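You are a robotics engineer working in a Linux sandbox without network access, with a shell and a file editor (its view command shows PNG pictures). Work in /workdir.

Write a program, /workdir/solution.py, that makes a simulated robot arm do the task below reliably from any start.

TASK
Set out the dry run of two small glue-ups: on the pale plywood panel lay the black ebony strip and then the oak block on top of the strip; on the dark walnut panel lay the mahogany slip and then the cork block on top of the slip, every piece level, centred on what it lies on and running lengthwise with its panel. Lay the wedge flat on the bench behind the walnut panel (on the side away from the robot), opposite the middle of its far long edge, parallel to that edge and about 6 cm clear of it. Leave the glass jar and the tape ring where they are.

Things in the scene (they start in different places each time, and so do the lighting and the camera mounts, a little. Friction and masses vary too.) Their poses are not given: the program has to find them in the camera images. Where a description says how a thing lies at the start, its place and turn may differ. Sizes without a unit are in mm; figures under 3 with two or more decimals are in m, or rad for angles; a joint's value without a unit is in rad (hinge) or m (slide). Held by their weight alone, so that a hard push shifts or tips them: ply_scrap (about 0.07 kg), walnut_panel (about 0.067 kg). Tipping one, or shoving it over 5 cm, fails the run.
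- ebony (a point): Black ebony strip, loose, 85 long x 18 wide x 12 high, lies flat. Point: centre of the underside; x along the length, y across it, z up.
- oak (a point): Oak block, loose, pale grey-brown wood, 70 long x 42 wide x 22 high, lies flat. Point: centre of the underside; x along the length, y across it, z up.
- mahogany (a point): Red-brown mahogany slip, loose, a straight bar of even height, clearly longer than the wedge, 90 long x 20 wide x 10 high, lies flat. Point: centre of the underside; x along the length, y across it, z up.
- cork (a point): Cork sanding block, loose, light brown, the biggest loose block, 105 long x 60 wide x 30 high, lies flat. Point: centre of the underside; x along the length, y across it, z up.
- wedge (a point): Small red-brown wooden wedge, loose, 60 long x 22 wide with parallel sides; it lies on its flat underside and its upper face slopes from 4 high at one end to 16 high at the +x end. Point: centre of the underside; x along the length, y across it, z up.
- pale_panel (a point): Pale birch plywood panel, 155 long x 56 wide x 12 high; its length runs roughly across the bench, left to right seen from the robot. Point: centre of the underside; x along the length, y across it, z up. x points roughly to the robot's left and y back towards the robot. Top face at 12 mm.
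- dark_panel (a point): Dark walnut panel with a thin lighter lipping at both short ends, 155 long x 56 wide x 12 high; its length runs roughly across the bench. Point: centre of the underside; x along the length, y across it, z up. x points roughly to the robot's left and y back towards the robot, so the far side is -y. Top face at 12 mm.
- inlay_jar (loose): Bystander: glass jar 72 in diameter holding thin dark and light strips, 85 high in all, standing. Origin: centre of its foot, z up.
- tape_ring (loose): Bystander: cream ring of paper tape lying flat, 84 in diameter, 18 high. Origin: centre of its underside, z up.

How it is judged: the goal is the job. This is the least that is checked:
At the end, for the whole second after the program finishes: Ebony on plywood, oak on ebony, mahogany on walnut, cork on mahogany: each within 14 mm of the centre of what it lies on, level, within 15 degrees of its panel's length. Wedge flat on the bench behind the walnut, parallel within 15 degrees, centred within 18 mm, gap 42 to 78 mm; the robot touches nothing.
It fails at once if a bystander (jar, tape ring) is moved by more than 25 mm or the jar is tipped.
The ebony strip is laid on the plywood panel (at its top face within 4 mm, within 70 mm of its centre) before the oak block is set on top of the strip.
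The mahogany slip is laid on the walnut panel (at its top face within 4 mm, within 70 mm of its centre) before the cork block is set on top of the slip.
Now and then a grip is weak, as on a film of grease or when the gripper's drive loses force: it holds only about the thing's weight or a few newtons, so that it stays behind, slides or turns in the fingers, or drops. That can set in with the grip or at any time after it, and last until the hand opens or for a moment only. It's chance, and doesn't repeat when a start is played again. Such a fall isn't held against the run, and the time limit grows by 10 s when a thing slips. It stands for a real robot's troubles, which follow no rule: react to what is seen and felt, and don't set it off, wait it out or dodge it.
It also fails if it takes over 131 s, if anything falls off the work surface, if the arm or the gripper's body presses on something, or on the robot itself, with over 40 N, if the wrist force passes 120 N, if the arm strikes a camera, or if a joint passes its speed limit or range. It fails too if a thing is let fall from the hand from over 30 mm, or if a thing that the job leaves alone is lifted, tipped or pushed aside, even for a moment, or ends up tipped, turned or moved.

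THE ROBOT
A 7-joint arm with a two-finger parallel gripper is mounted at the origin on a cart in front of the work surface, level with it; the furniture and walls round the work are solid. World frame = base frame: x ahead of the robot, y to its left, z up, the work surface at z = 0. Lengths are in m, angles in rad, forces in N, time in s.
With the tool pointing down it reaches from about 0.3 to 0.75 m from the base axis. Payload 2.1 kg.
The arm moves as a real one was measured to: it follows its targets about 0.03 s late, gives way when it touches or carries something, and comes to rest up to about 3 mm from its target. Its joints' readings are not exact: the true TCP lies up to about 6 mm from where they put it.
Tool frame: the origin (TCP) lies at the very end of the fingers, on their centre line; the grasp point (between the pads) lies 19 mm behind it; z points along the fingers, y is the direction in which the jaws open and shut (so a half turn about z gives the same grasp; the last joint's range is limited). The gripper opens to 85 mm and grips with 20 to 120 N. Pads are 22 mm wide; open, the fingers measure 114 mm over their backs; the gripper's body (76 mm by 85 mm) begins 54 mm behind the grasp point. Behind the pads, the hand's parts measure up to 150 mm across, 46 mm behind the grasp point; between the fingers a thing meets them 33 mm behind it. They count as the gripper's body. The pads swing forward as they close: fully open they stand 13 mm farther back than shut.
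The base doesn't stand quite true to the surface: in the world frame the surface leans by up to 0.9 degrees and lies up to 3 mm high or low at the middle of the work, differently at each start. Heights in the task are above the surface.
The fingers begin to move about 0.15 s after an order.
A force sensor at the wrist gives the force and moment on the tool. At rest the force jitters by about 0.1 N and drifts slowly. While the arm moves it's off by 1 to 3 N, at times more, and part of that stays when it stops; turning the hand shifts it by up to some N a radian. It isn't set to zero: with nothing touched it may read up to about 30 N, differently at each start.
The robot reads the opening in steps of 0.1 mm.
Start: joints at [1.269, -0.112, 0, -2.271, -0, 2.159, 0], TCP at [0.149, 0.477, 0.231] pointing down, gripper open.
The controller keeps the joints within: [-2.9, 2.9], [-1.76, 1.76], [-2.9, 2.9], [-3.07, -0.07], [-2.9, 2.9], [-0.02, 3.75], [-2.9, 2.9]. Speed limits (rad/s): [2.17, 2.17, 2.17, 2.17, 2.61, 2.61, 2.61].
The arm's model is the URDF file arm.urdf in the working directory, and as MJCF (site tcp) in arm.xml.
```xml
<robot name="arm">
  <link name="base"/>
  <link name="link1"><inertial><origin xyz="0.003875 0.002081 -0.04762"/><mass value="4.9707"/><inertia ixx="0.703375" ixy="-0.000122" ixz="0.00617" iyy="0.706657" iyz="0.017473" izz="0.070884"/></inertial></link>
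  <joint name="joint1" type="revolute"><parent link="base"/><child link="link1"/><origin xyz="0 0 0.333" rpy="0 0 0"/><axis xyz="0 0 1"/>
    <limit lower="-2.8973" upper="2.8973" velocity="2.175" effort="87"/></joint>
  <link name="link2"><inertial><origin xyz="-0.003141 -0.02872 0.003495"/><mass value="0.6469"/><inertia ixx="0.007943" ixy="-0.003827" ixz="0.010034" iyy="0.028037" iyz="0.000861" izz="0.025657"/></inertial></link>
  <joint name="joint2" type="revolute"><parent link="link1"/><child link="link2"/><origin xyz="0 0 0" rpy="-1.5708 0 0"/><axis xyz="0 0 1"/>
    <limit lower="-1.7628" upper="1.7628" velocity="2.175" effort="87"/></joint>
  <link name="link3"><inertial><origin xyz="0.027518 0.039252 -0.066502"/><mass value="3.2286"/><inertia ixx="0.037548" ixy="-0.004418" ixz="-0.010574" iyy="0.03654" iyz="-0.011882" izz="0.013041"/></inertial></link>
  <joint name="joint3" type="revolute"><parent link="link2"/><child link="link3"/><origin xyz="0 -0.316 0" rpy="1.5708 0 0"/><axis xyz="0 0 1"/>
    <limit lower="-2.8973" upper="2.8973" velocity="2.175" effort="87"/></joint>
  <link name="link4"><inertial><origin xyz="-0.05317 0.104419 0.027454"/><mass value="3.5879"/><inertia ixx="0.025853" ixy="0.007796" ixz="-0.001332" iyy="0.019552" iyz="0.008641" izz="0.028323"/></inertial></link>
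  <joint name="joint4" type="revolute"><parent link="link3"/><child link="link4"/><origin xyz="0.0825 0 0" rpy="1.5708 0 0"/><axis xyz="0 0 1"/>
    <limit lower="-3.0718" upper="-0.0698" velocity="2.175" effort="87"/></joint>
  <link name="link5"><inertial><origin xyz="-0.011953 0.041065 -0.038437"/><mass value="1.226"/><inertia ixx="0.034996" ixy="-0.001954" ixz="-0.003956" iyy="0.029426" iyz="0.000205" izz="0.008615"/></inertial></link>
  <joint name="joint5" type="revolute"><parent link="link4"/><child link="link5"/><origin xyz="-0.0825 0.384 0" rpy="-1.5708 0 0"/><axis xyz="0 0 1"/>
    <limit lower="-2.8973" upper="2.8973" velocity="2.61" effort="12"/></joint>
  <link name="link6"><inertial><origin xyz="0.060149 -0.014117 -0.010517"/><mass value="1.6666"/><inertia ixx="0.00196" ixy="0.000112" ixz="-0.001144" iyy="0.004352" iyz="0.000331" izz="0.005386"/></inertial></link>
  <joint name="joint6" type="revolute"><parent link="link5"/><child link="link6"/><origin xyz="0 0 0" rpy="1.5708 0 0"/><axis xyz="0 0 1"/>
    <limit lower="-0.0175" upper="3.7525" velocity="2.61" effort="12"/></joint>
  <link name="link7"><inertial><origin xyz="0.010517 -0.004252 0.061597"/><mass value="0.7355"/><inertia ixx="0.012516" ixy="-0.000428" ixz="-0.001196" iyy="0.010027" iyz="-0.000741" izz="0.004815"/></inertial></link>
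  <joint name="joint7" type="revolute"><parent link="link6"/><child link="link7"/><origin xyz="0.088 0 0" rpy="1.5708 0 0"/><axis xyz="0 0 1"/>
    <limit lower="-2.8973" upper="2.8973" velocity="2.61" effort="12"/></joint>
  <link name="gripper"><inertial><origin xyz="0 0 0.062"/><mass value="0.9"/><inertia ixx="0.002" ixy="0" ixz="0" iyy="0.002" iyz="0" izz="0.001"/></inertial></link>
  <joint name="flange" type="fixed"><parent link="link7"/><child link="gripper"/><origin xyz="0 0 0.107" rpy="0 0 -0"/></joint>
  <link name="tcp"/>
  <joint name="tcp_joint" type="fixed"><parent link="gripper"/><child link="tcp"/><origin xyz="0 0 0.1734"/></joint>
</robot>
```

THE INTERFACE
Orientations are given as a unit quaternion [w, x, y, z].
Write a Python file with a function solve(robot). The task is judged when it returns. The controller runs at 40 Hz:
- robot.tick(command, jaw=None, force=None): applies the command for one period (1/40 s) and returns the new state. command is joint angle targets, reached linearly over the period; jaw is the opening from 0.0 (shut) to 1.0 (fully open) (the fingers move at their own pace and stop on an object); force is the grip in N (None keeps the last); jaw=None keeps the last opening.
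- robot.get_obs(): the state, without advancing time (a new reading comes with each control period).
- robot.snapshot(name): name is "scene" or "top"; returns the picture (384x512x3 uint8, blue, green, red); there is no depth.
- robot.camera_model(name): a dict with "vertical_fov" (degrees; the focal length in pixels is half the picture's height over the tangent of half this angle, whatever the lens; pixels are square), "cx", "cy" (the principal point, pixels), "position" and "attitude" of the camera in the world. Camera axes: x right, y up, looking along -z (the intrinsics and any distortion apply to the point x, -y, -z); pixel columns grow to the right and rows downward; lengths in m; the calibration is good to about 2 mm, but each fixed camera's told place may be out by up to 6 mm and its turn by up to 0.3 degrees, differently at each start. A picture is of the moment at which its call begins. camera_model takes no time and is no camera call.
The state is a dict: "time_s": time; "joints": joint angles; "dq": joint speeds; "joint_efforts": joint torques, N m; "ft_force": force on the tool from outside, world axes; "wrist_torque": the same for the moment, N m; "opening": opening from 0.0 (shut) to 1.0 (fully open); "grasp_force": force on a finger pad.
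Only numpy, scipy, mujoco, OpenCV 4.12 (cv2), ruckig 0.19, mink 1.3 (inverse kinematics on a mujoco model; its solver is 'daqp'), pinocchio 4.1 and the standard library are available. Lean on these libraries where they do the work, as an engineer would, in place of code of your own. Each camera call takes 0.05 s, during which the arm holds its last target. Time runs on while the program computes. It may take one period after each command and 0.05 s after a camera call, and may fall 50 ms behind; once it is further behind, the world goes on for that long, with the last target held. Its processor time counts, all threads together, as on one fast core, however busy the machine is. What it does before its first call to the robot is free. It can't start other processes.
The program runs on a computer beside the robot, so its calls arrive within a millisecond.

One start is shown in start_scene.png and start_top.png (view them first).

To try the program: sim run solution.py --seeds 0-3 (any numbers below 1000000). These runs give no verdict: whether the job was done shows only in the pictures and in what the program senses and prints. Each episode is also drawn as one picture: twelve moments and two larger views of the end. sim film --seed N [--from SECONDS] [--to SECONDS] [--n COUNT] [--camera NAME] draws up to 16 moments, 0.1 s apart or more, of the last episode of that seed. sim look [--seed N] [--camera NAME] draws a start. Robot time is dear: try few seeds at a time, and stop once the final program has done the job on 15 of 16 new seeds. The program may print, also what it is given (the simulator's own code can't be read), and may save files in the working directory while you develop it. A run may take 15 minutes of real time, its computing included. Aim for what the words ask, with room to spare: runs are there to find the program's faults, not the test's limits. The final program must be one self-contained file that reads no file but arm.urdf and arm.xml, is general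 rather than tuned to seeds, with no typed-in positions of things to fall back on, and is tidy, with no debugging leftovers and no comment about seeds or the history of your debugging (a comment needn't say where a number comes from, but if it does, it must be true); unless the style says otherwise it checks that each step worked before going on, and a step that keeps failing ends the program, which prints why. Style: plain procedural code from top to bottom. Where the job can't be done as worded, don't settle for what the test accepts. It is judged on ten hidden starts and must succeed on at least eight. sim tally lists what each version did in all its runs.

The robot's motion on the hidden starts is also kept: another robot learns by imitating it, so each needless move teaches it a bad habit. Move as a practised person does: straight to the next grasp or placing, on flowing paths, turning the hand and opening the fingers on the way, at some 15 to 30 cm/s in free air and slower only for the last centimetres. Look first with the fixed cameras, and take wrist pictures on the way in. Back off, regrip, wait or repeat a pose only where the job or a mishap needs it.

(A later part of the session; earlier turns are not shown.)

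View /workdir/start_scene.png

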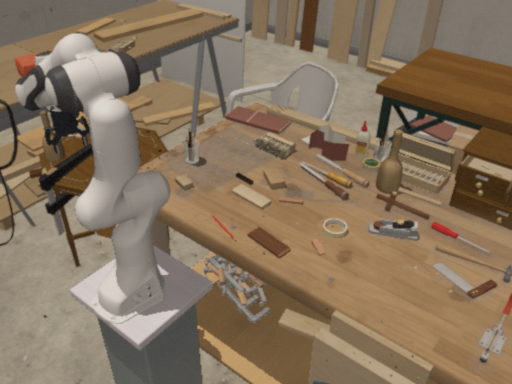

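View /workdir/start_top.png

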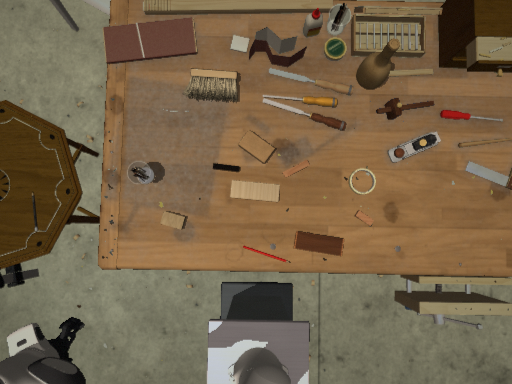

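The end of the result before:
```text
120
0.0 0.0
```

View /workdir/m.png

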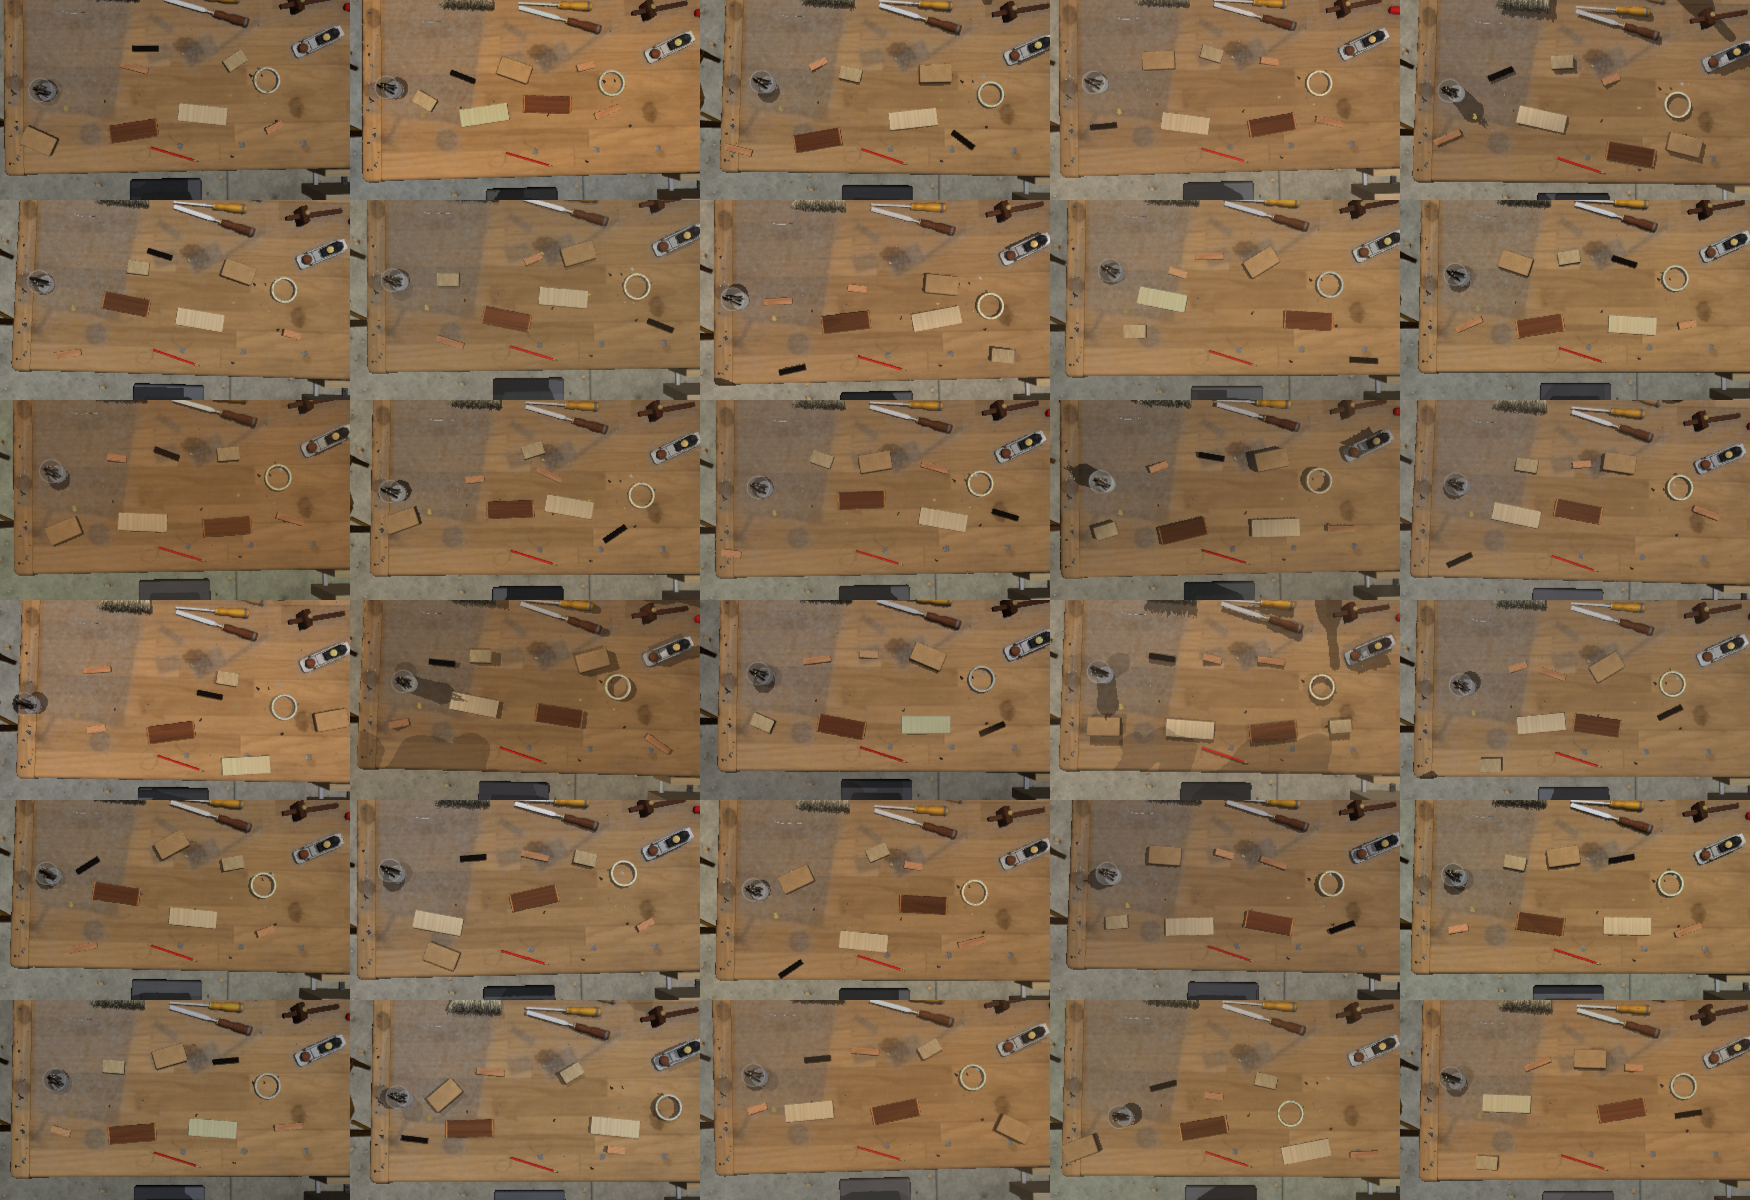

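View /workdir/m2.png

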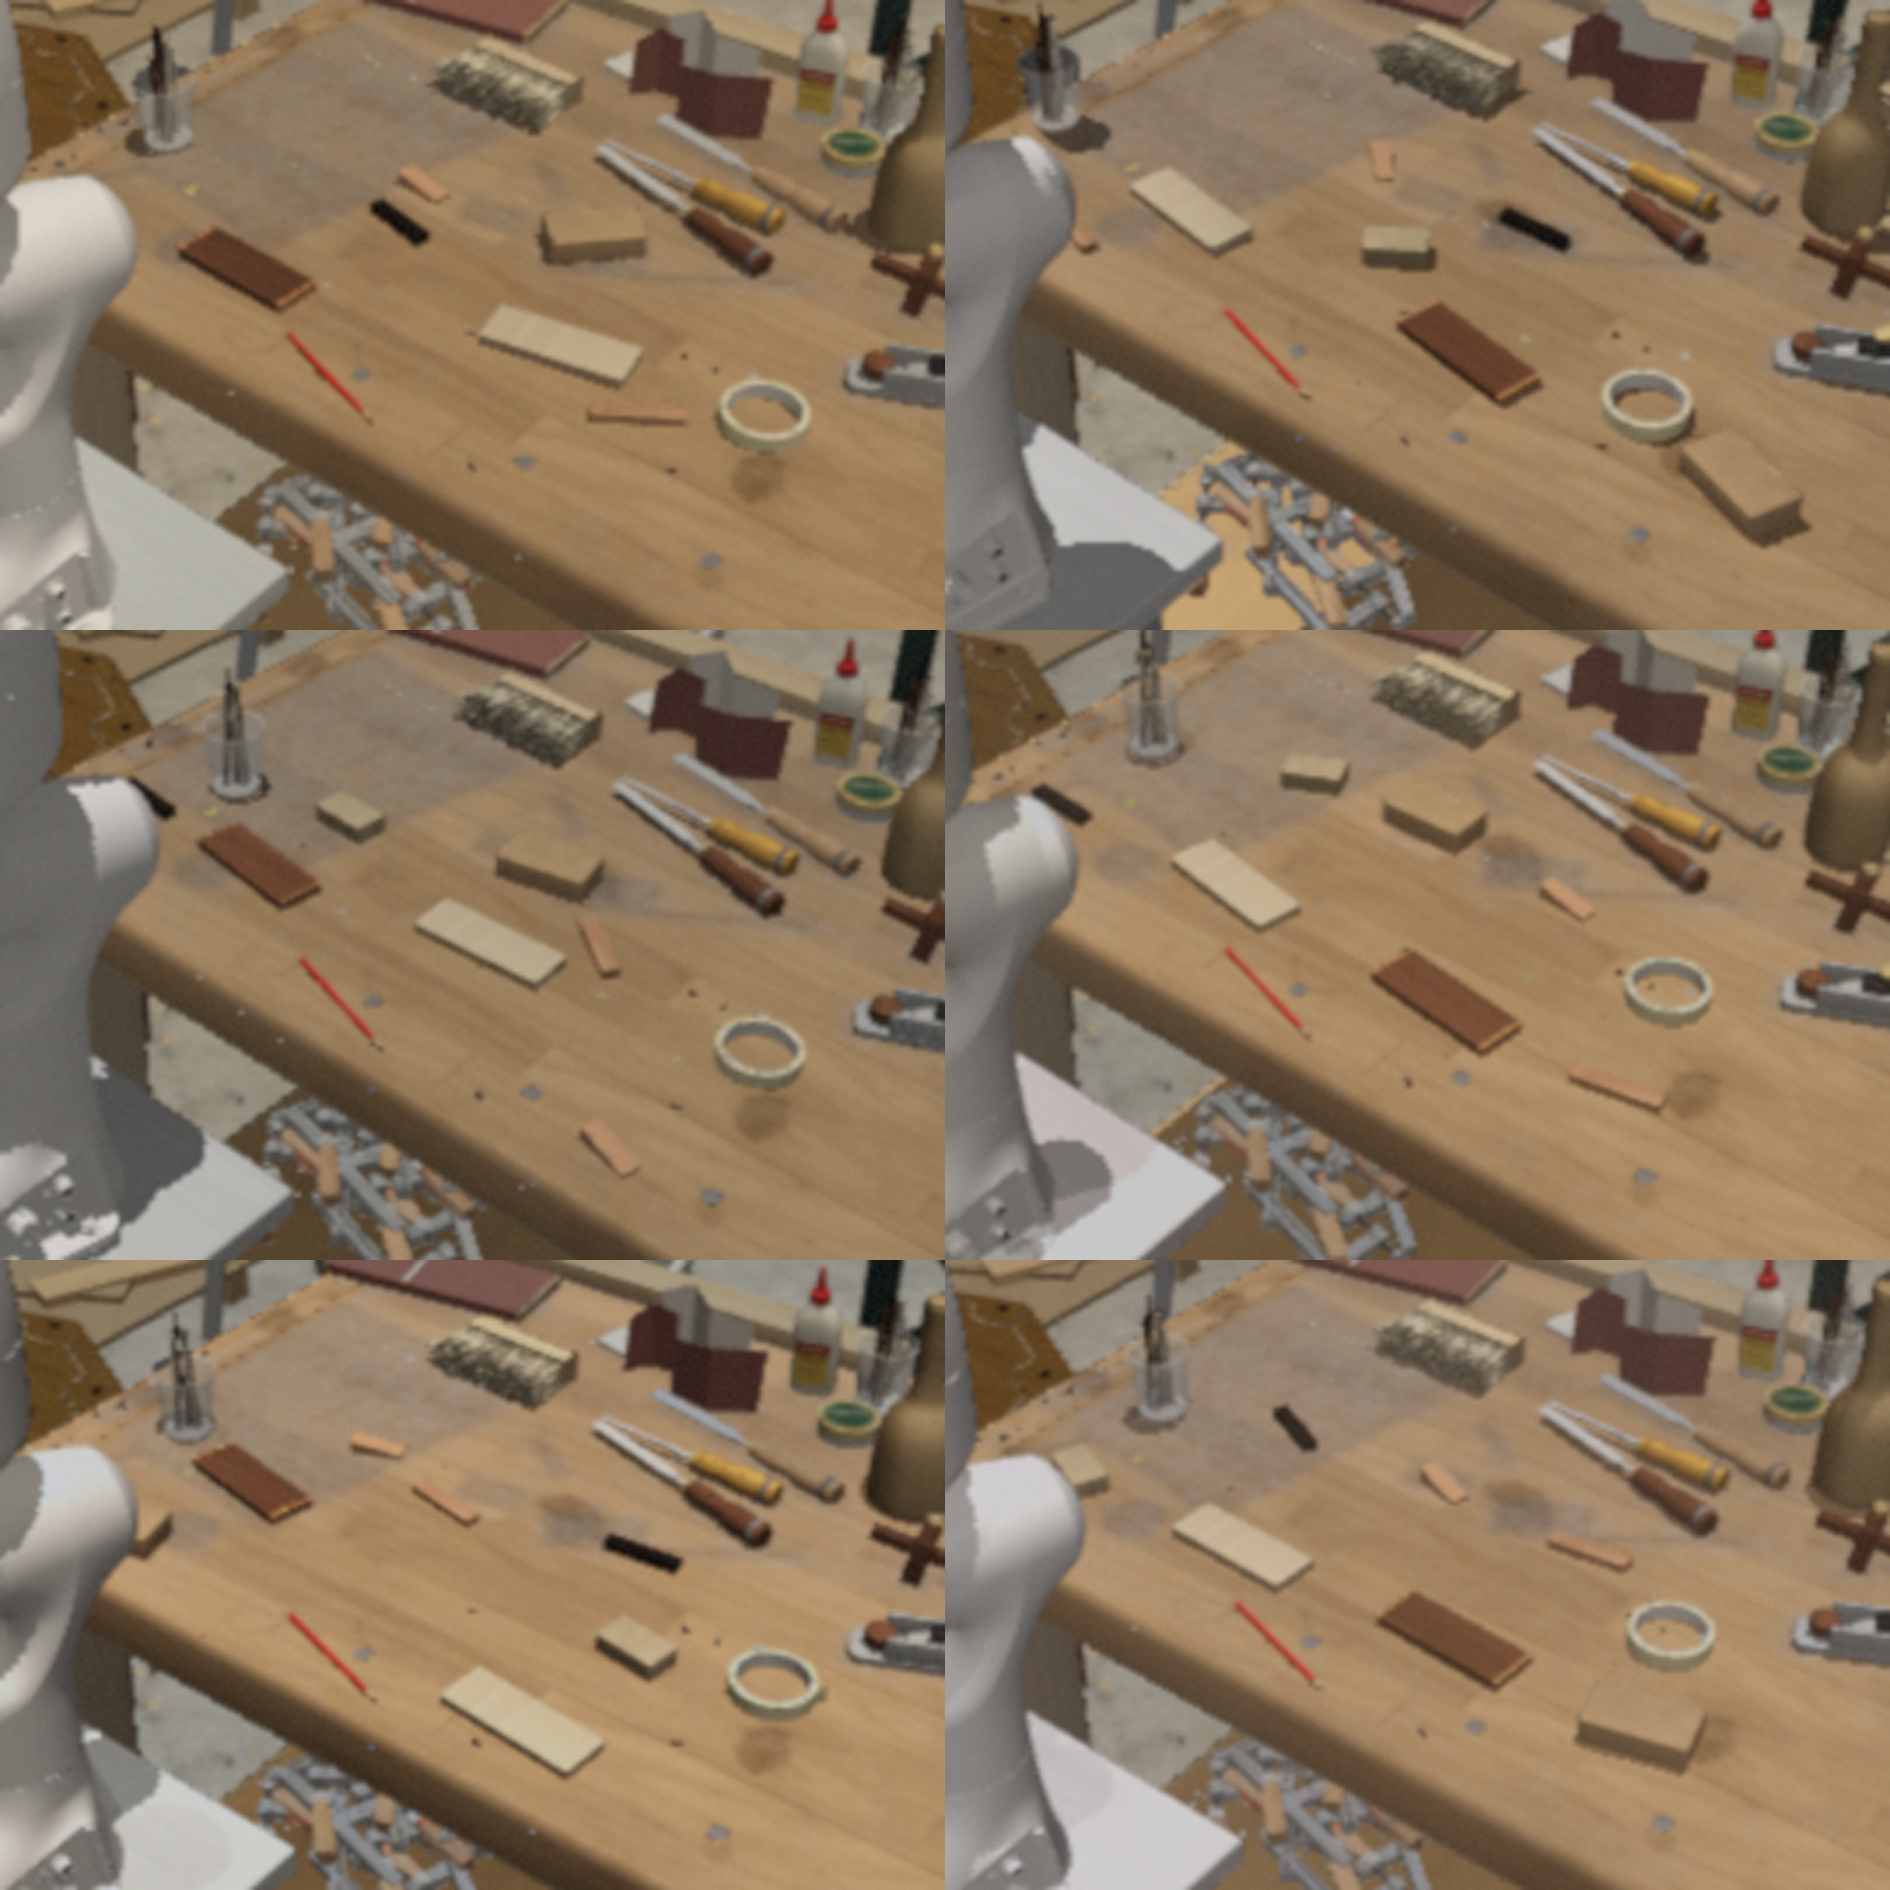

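```bash
cd /workdir; cat > reg.py <<'E'
import cv2,json,numpy as np,glob
from scipy.spatial.transform import Rotation as Rot
ref=json.load(open('data/223658677.json'))
def KRt(m):
    f=192/np.tan(np.radians(m['vertical_fov'])/2)
    K=np.array([[f,0,m['cx']],[0,f,m['cy']],[0,0,1]])
    R=np.diag([1,-1,-1])@Rot.from_quat(m['attitude'],scalar_first=True).as_matrix().T
    return K,R,-R@np.array(m['position'])
def prep(im):
    g=np.log(cv2.cvtColor(im,cv2.COLOR_BGR2GRAY).astype(np.float32)+10)
    return np.clip(cv2.GaussianBlur(g,(0,0),1.2)-cv2.GaussianBlur(g,(0,0),6),-.08,.08)
sift=cv2.SIFT_create(contrastThreshold=0.01)
for s in sorted(int(f.split('/')[1].split('_')[0]) for f in glob.glob('looks/*_top.png')):
    out={}
    for c in('top','scene'):
        a=cv2.imread(f'looks/1_{c}.png');b=cv2.imread(f'looks/{s}_{c}.png')
        K,R,t=KRt(ref[c])
        G=np.array([[x,y,0] for x in np.linspace(.3,.9,5) for y in np.linspace(-.7,.45,5)])
        p=(G@R.T+t)@K.T;p=p[:,:2]/p[:,2:]
        mask=np.zeros(a.shape[:2],np.uint8);cv2.fillConvexPoly(mask,cv2.convexHull(p.astype(np.int32)),255)
        k1,d1=sift.detectAndCompute(a,mask);k2,d2=sift.detectAndCompute(b,None)
        m=[x for x,y in cv2.BFMatcher().knnMatch(d1,d2,k=2) if x.distance<.75*y.distance]
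        p1=np.float32([k1[x.queryIdx].pt for x in m]);p2=np.float32([k2[x.trainIdx].pt for x in m])
        H,inl=cv2.findHomography(p1,p2,cv2.RANSAC,1.0)
        inl=inl.ravel()>0
        Hw=np.linalg.inv(K@np.c_[R[:,:2],t]);W=cv2.perspectiveTransform(p1[inl][None].astype(float),Hw)[0]
        ok,rv,tv=cv2.solvePnP(np.c_[W,np.zeros(len(W))],p2[inl].astype(float),K,None,cv2.Rodrigues(R)[0],t.copy().reshape(3,1),True)
        R2=cv2.Rodrigues(rv)[0]
        out[c]=dict(ref[c],position=(-R2.T@tv.ravel()).tolist(),attitude=Rot.from_matrix((np.diag([1,-1,-1])@R2).T).as_quat(scalar_first=True).tolist())
        if s<4 or inl.sum()<25: print(s,c,inl.sum(),np.round(out[c]['position'],3))
    json.dump(out,open(f'looks/{s}.json','w'))
E
python3 reg.py
python3 -c "
import cv2,numpy as np
ims=[cv2.resize(cv2.imread(f'looks/{i}_top.png')[120:280,90:420],None,fx=3,fy=3,interpolation=cv2.INTER_NEAREST) for i in (10,18,20,23,35,19,27,8)]
cv2.imwrite('m.png',np.vstack([np.hstack(ims[i:i+2]) for i in (0,2,4,6)]))"
```

View /workdir/m.png

```text
1 top 656 [0.486 0.013 1.345]
1 scene 342 [-0.588 -0.922  1.124]
2 top 170 [0.472 0.009 1.37 ]
2 scene 59 [-0.605 -0.943  1.13 ]
3 top 183 [0.487 0.007 1.365]
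3 scene 74 [-0.595 -0.93   1.137]
```

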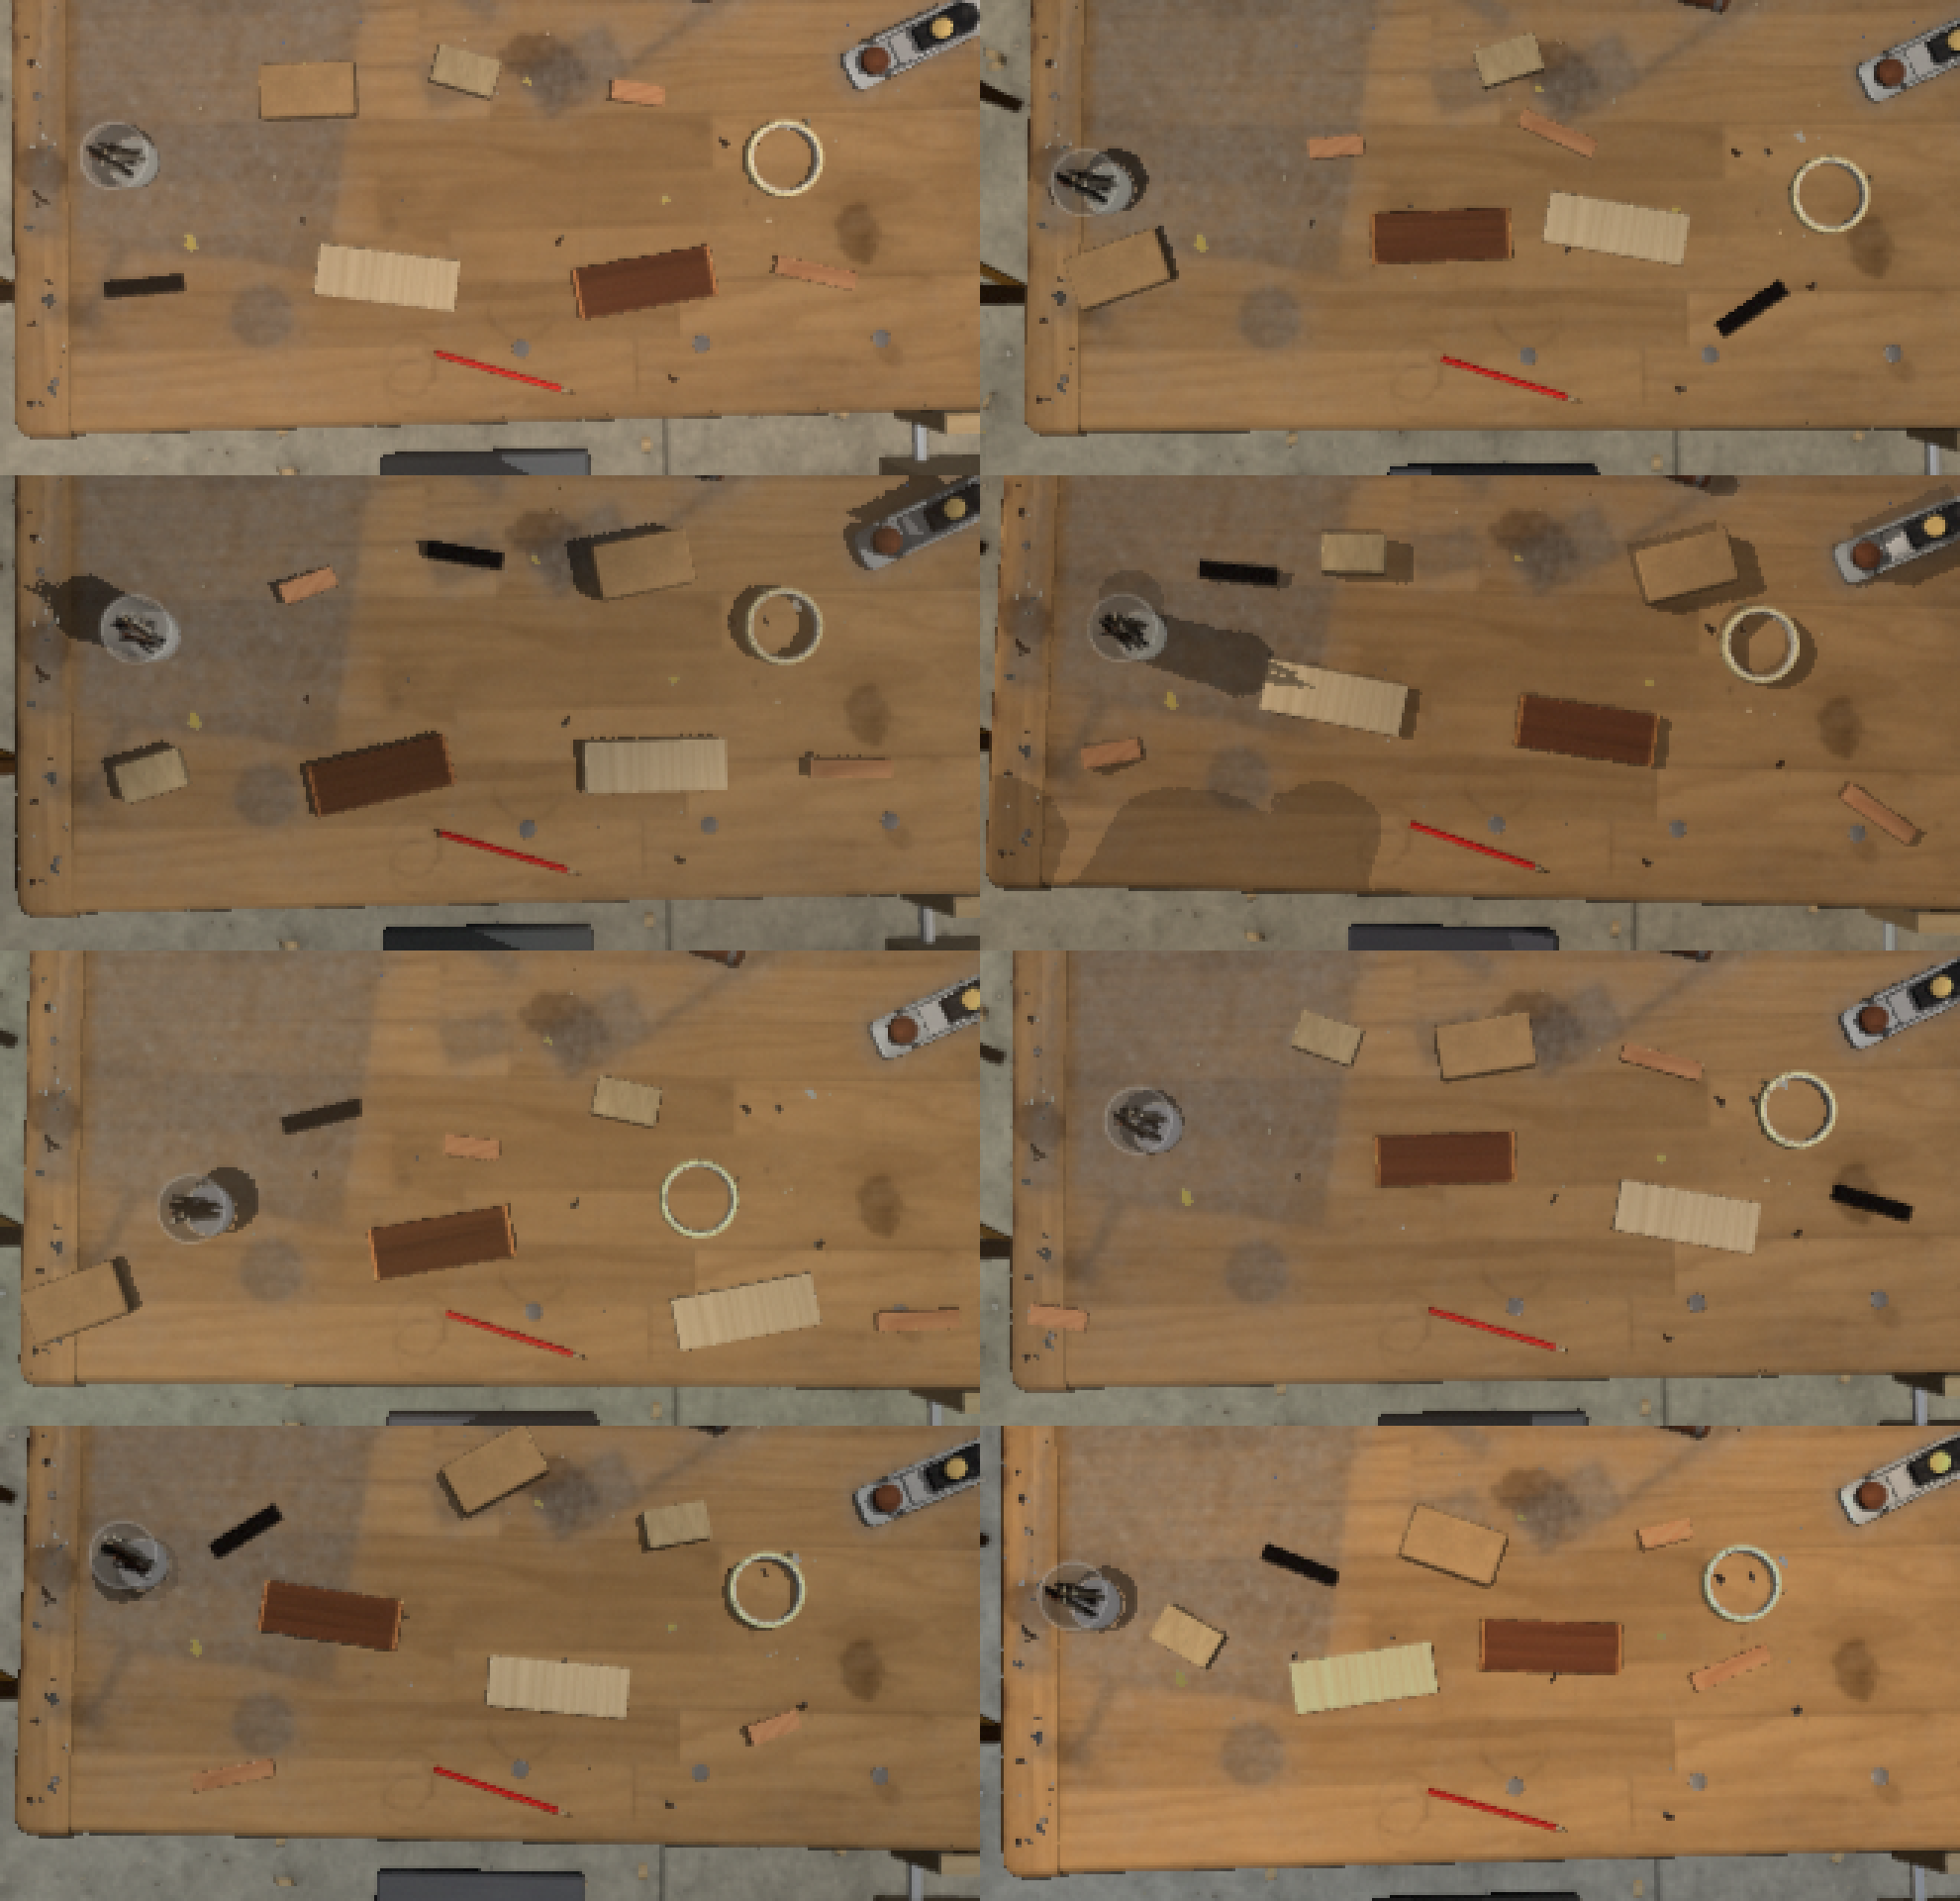

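```bash
cd /workdir; cat > vis0.py <<'E'
import cv2,json,numpy as np,time
from scipy.spatial.transform import Rotation
cv2.setNumThreads(1)
SIZE={"ebony":(.085,.018,.012),"oak":(.07,.042,.022),"mahogany":(.09,.02,.01),"cork":(.105,.06,.03),"wedge":(.06,.022,.01),"pale":(.155,.056,.012),"dark":(.155,.056,.012)}
MIX=np.float32([[.2,.5,.3],[0,-3,3],[-1.5,1.5,0]])
def view(img,m):
    f=img.shape[0]/2/np.tan(np.radians(m['vertical_fov'])/2)
    K=np.array([[f,0,m['cx']],[0,f,m['cy']],[0,0,1]])
    R=np.diag([1,-1,-1])@Rotation.from_quat(m['attitude'],scalar_first=True).as_matrix().T
    P=K@np.c_[R,-R@np.array(m['position'])]
    return dict(P=P,F=cv2.transform(np.log(img.astype(np.float32)+8),MIX),img=img)
def proj(v,p):
    q=p@v['P'][:,:3].T+v['P'][:,3];return q[...,:2]/q[...,2:]
def samp(v,p):
    uv=proj(v,p).astype(np.float32)
    return cv2.remap(v['F'],uv.reshape(-1,uv.shape[-2],2),None,cv2.INTER_LINEAR,borderMode=cv2.BORDER_REPLICATE).reshape(*uv.shape[:-1],3)
def load(s): return view(cv2.imread(f'looks/{s}_top.png'),json.load(open(f'looks/{s}.json'))['top'])
if __name__=="__main__":
    # colours at hand-picked pixels
    pts={10:dict(ebony=(145,285),oak=(465,72),mahogany=(815,272),cork=(308,90),wedge=(637,92),pale=(388,277),dark=(645,282)),
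    18:dict(ebony=(1752,308),oak=(1510,60),mahogany=(1557,134),cork=(1120,268),wedge=(1336,146),pale=(1617,228),dark=(1441,235)),
    20:dict(ebony=(463,555),oak=(150,773),mahogany=(850,767),cork=(643,563),wedge=(308,585),pale=(655,765),dark=(380,775)),
    23:dict(ebony=(1238,572),oak=(1352,552),mahogany=(1878,812),cork=(1685,565),wedge=(1112,753),pale=(1345,700),dark=(1588,730)),
    35:dict(ebony=(321,1116),oak=(627,1101),mahogany=(918,1319),cork=(75,1302),wedge=(472,1147),pale=(745,1311),dark=(442,1242)),
    19:dict(ebony=(1871,1202),oak=(1328,1037),mahogany=(1661,1062),cork=(1485,1045),wedge=(1057,1317),pale=(1688,1216),dark=(1446,1158)),
    27:dict(ebony=(246,1530),oak=(675,1525),mahogany=(234,1775),cork=(495,1470),wedge=(775,1726),pale=(558,1686),dark=(331,1615)),
    8:dict(ebony=(1300,1564),oak=(1187,1635),mahogany=(1730,1668),cork=(1453,1545),wedge=(1665,1534),pale=(1364,1677),dark=(1550,1646))}
    for n in SIZE:
        print(n)
        for s in pts:
            v=load(s);b=np.median(v['F'][130:265,120:400].reshape(-1,3),0)
            x,y=np.array(pts[s][n])*1980/1960;x=int(x%990/3+90);y=int(y%480/3+120)
            print('  ',np.round(v['F'][y-1:y+2,x-1:x+2].mean((0,1))-b,2),np.round(b,2), np.round(v['F'][y-1:y+2,x-1:x+2].std((0,1)),3))
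    ims=[]
    for s in (18,20,35):
        F=load(s)['F'][120:280,90:420];b=np.median(F.reshape(-1,3),0)
        ims.append(np.hstack([cv2.resize(np.clip(128+300*(F-b)[...,i],0,255).astype(np.uint8),None,fx=2,fy=2,interpolation=cv2.INTER_NEAREST) for i in range(3)]))
    cv2.imwrite('m.png',np.vstack(ims))
E
python3 vis0.py
```

View /workdir/m.png

```text
ebony
   [-1.02 -0.19 -0.19] [4.8  0.77 0.54] [0.023 0.072 0.042]
   [-1.58 -0.2  -0.45] [4.72 0.75 0.56] [0.081 0.242 0.112]
   [-1.54 -0.35 -0.32] [4.67 0.7  0.52] [0.091 0.133 0.189]
   [-1.53 -0.3  -0.41] [4.6  0.8  0.59] [0.083 0.247 0.068]
   [-0.92 -0.11 -0.17] [4.76 0.73 0.56] [0.018 0.049 0.048]
   [-1.68 -0.09 -0.37] [4.72 0.74 0.54] [0.066 0.224 0.105]
   [-1.68 -0.15 -0.32] [4.7  0.71 0.55] [0.168 0.215 0.158]
   [-1.71 -0.32 -0.33] [4.85 0.87 0.64] [0.093 0.201 0.14 ]
oak
   [ 0.19 -0.27 -0.11] [4.8  0.77 0.54] [0.021 0.008 0.013]
   [ 0.19 -0.28 -0.13] [4.72 0.75 0.56] [0.024 0.013 0.011]
   [ 0.15 -0.29 -0.11] [4.67 0.7  0.52] [0.011 0.015 0.011]
   [ 0.24 -0.28 -0.12] [4.6  0.8  0.59] [0.017 0.024 0.008]
   [ 0.17 -0.27 -0.11] [4.76 0.73 0.56] [0.013 0.018 0.008]
   [ 0.19 -0.27 -0.12] [4.72 0.74 0.54] [0.018 0.011 0.005]
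   [ 0.22 -0.3  -0.13] [4.7  0.71 0.55] [0.01  0.014 0.008]
   [ 0.2  -0.29 -0.12] [4.85 0.87 0.64] [0.013 0.014 0.011]
mahogany
   [0.04 0.32 0.  ] [4.8  0.77 0.54] [0.026 0.022 0.011]
   [ 0.06  0.3  -0.  ] [4.72 0.75 0.56] [0.025 0.013 0.012]
   [-0.    0.26  0.  ] [4.67 0.7  0.52] [0.028 0.016 0.015]
   [ 0.05  0.33 -0.  ] [4.6  0.8  0.59] [0.029 0.031 0.013]
   [0.   0.3  0.01] [4.76 0.73 0.56] [0.025 0.024 0.015]
   [0.06 0.31 0.  ] [4.72 0.74 0.54] [0.034 0.016 0.025]
   [ 0.05  0.31 -0.01] [4.7  0.71 0.55] [0.022 0.02  0.011]
   [ 0.03  0.33 -0.01] [4.85 0.87 0.64] [0.027 0.021 0.011]
cork
   [ 0.08 -0.02 -0.01] [4.8  0.77 0.54] [0.01  0.013 0.007]
   [ 0.08 -0.03 -0.01] [4.72 0.75 0.56] [0.01  0.022 0.01 ]
   [ 0.04 -0.04  0.01] [4.67 0.7  0.52] [0.008 0.014 0.012]
   [ 0.11 -0.03  0.  ] [4.6  0.8  0.59] [0.011 0.014 0.011]
   [ 0.06 -0.04 -0.01] [4.76 0.73 0.56] [0.016 0.015 0.012]
   [ 0.1  -0.01  0.01] [4.72 0.74 0.54] [0.009 0.013 0.009]
   [ 0.09 -0.03  0.  ] [4.7  0.71 0.55] [0.01  0.021 0.014]
   [ 0.08 -0.02  0.  ] [4.85 0.87 0.64] [0.01  0.012 0.013]
wedge
   [ 0.16  0.27 -0.02] [4.8  0.77 0.54] [0.019 0.028 0.013]
   [ 0.14  0.27 -0.03] [4.72 0.75 0.56] [0.019 0.024 0.011]
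   [ 0.16  0.28 -0.01] [4.67 0.7  0.52] [0.02  0.034 0.009]
   [ 0.09  0.28 -0.02] [4.6  0.8  0.59] [0.015 0.018 0.013]
   [ 0.09  0.26 -0.01] [4.76 0.73 0.56] [0.023 0.026 0.015]
   [ 0.17  0.25 -0.02] [4.72 0.74 0.54] [0.02  0.021 0.015]
   [ 0.18  0.27 -0.03] [4.7  0.71 0.55] [0.02  0.034 0.012]
   [ 0.11  0.15 -0.03] [4.85 0.87 0.64] [0.015 0.06  0.008]
pale
   [ 0.36 -0.33 -0.17] [4.8  0.77 0.54] [0.01  0.013 0.006]
   [ 0.35 -0.33 -0.19] [4.72 0.75 0.56] [0.009 0.009 0.011]
   [ 0.3  -0.32 -0.17] [4.67 0.7  0.52] [0.008 0.011 0.008]
   [ 0.38 -0.34 -0.18] [4.6  0.8  0.59] [0.009 0.016 0.009]
   [ 0.32 -0.32 -0.17] [4.76 0.73 0.56] [0.009 0.009 0.006]
   [ 0.37 -0.33 -0.19] [4.72 0.74 0.54] [0.013 0.013 0.011]
   [ 0.38 -0.34 -0.21] [4.7  0.71 0.55] [0.012 0.009 0.01 ]
   [ 0.33 -0.67 -0.19] [4.85 0.87 0.64] [0.01  0.046 0.009]
dark
   [-0.55  0.65  0.05] [4.8  0.77 0.54] [0.017 0.024 0.026]
   [-0.55  0.67  0.04] [4.72 0.75 0.56] [0.014 0.038 0.017]
   [-0.68  0.53  0.06] [4.67 0.7  0.52] [0.028 0.073 0.041]
   [-0.55  0.7  -0.02] [4.6  0.8  0.59] [0.017 0.061 0.04 ]
   [-0.59  0.44  0.03] [4.76 0.73 0.56] [0.024 0.03  0.04 ]
   [-0.55  0.68  0.02] [4.72 0.74 0.54] [0.025 0.048 0.028]
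   [-0.63  0.7   0.08] [4.7  0.71 0.55] [0.037 0.045 0.041]
   [-0.56  0.77  0.02] [4.85 0.87 0.64] [0.016 0.02  0.028]
```

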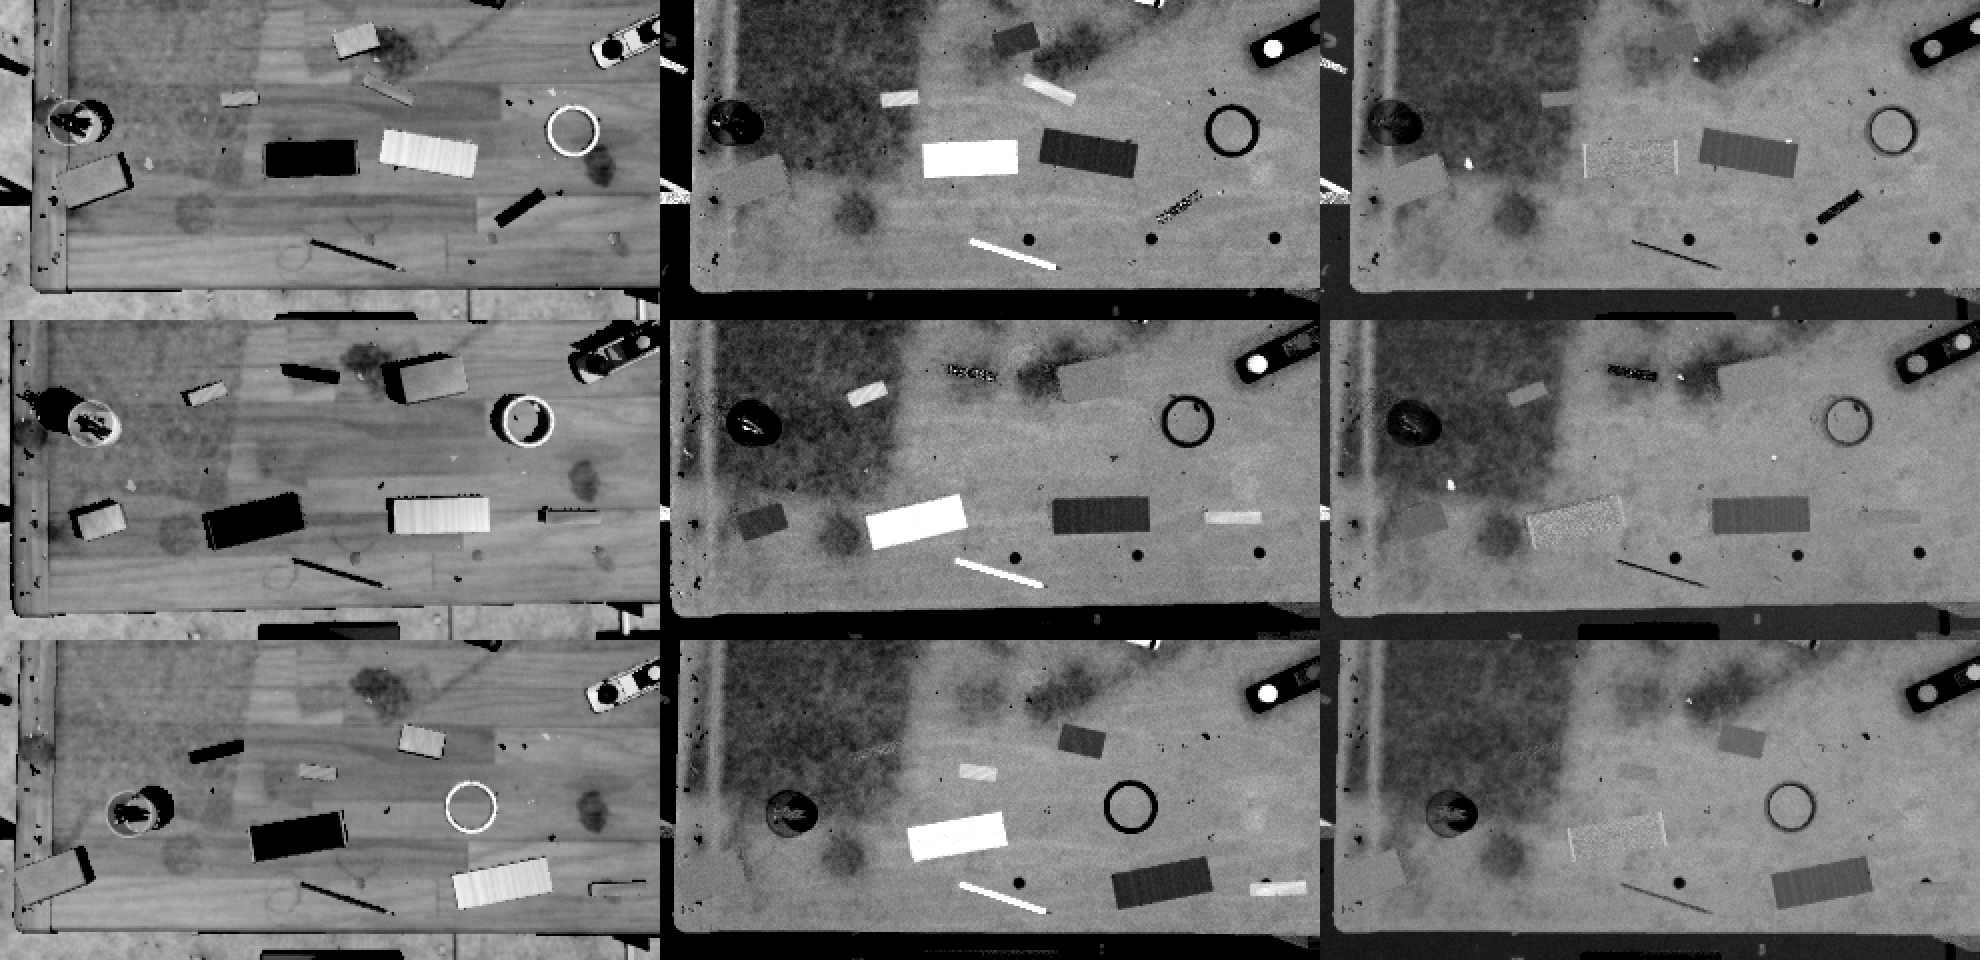

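```bash
cd /workdir; cat > vis.py <<'E'
import cv2
import numpy as np
from scipy.spatial.transform import Rotation

# Length, width and height (m); the wedge's height is that at its middle.
SIZE = {
    "pale_panel": (0.155, 0.056, 0.012),
    "dark_panel": (0.155, 0.056, 0.012),
    "ebony": (0.085, 0.018, 0.012),
    "mahogany": (0.090, 0.020, 0.010),
    "wedge": (0.060, 0.022, 0.010),
    "oak": (0.070, 0.042, 0.022),
    "cork": (0.105, 0.060, 0.030),
}
# Log BGR -> brightness, red against green, green against blue. Shadows change only the first.
COLOUR_AXES = np.float32([[0.2, 0.5, 0.3], [0, -3, 3], [-1.5, 1.5, 0]])
# Colour relative to the bench, its spread, and the contrast that counts as a full edge.
LOOKS = {
    "pale_panel": ((0.35, -0.42, -0.18), (0.20, 0.30, 0.10), 0.25),
    "dark_panel": ((-0.58, 0.62, 0.03), (0.25, 0.28, 0.15), 0.50),
    "ebony": ((-1.40, -0.20, -0.30), (0.50, 0.50, 0.40), 0.90),
    "mahogany": ((0.03, 0.30, 0.00), (0.20, 0.13, 0.08), 0.25),
    "wedge": ((0.12, 0.26, -0.02), (0.20, 0.13, 0.08), 0.25),
    "oak": ((0.19, -0.29, -0.12), (0.15, 0.12, 0.06), 0.20),
    "cork": ((0.08, -0.03, 0.00), (0.15, 0.10, 0.06), 0.12),
}
CELL = 0.003
PLAN_X = np.arange(0.21, 0.78, CELL)
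PLAN_Y = np.arange(-0.57, 0.57, CELL)


def make_view(image, model):
    focal = image.shape[0] / 2 / np.tan(np.radians(model["vertical_fov"]) / 2)
    lens = np.array([[focal, 0, model["cx"]], [0, focal, model["cy"]], [0, 0, 1]])
    turn = np.diag([1, -1, -1]) @ Rotation.from_quat(model["attitude"], scalar_first=True).as_matrix().T
    view = {"eye": np.asarray(model["position"]), "colour": cv2.transform(np.log(image + np.float32(8)), COLOUR_AXES)}
    view["projection"] = lens @ np.c_[turn, -turn @ view["eye"]]
    x, y = np.meshgrid(np.linspace(0.3, 0.65, 40), np.linspace(-0.4, 0.4, 80))
    view["colour"] -= np.median(sample(view, x, y, 0.0), axis=(0, 1))
    return view


def sample(view, x, y, z):
    u, v, w = (p[0] * x + p[1] * y + (p[2] * z + p[3]) for p in view["projection"])
    return cv2.remap(view["colour"], np.float32(u / w), np.float32(v / w), cv2.INTER_LINEAR, borderMode=cv2.BORDER_REPLICATE)


def likeness(colour, name):
    mean, spread, _ = LOOKS[name]
    off = (colour - np.float32(mean)) / np.float32(spread)
    return 1 / (1 + 0.5 * np.einsum("...i,...i", off, off))


def length_of(v):
    return np.sqrt(np.einsum("...i,...i", v, v))


def outline_score(view, name, poses, z):
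    length, width, _ = SIZE[name]
    along, across = np.linspace(-0.45, 0.45, 14) * length, np.linspace(-0.36, 0.36, 7) * width
    edge = np.r_[[(a, s * width / 2, 0, s) for s in (-1, 1) for a in along],
                 [(s * length / 2, a, s, 0) for s in (-1, 1) for a in across]]
    local = np.concatenate([edge[:, :2] + out * edge[:, 2:] for out in (-0.006, -0.0016, 0.0016)])
    cos, sin = np.cos(poses[:, 2:]), np.sin(poses[:, 2:])
    colour = sample(view, poses[:, :1] + cos * local[:, 0] - sin * local[:, 1], poses[:, 1:2] + sin * local[:, 0] + cos * local[:, 1], z)
    core, inner, outer = np.split(colour, 3, axis=1)
    contrast = LOOKS[name][2]
    step = np.tanh(length_of(outer - core) / contrast) - np.tanh(length_of(inner - core) / contrast)
    sides = np.stack([s.mean(axis=1) for s in np.split(step, [14, 28, 35], axis=1)])
    return np.sqrt(np.maximum(sides, 0) + 0.02).mean(axis=0) ** 2 * np.sqrt(likeness(core, name).mean(axis=1))


def refine(view, name, pose, z, reach=0.006):
    grid = np.stack(np.meshgrid(*[np.linspace(-1, 1, 7)] * 3), axis=-1).reshape(-1, 3)
    for span in (reach, reach / 2.5, reach / 7):
        poses = pose + grid * [span, span, span * 1.5 / SIZE[name][0]]
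        scores = outline_score(view, name, poses, z)
        pose = poses[scores.argmax()]
    return pose, scores.max()


def search(view, names, count=4):
    """Candidate poses."""
    plan_z = 0.015
    best = {n: np.zeros((len(PLAN_X), len(PLAN_Y)), np.float32) for n in names}
    ...
E
cat > /tmp/add.py <<'E'
s=open('vis.py').read()
s=s[:s.index('def search(')]+'''def shifted(image, offset):
    move = np.float32([[1, 0, offset[1] / CELL], [0, 1, offset[0] / CELL]])
    return cv2.warpAffine(image, move, image.shape[::-1], flags=cv2.INTER_LINEAR | cv2.WARP_INVERSE_MAP)


def line_mean(image, direction, length):
    half = int(length / CELL / 2)
    kernel = np.zeros((2 * half + 1,) * 2, np.float32)
    steps = np.round(half + np.outer(np.linspace(-half, half, 9), direction)).astype(int)
    np.add.at(kernel, tuple(steps.T), 1 / 9)
    return cv2.filter2D(image, -1, kernel)


def rough_poses(view, name, z, count=4):
    length, width, _ = SIZE[name]
    x, y = np.meshgrid(PLAN_X, PLAN_Y, indexing="ij")
    plan = sample(view, x, y, z)
    alike = likeness(plan, name)
    gx, gy = (cv2.Sobel(plan, -1, *order, scale=0.25 / LOOKS[name][2]) for order in ((0, 1), (1, 0)))
    xx, xy, yy = (np.einsum("...i,...i", a, b) for a, b in ((gx, gx), (gx, gy), (gy, gy)))
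    weight = 1 / (xx + yy + 0.5)
    even, odd = (xx - yy) * weight, 2 * xy * weight
    centre = cv2.blur(alike, (int(width / CELL * 0.6) | 1,) * 2)
    rows, cols = np.nonzero((centre > 0.35) & (np.abs(np.hypot(x, y) - 0.52) < 0.25))
    if not len(rows):
        return []
    keep = np.ones(len(rows), bool) if width < 0.03 else (rows + cols) % 2 == 0
    rows, cols = rows[keep], cols[keep]
    best, best_turn = np.zeros(x.shape, np.float32), np.zeros(x.shape, np.float32)
    ...
'''
E
echo
```

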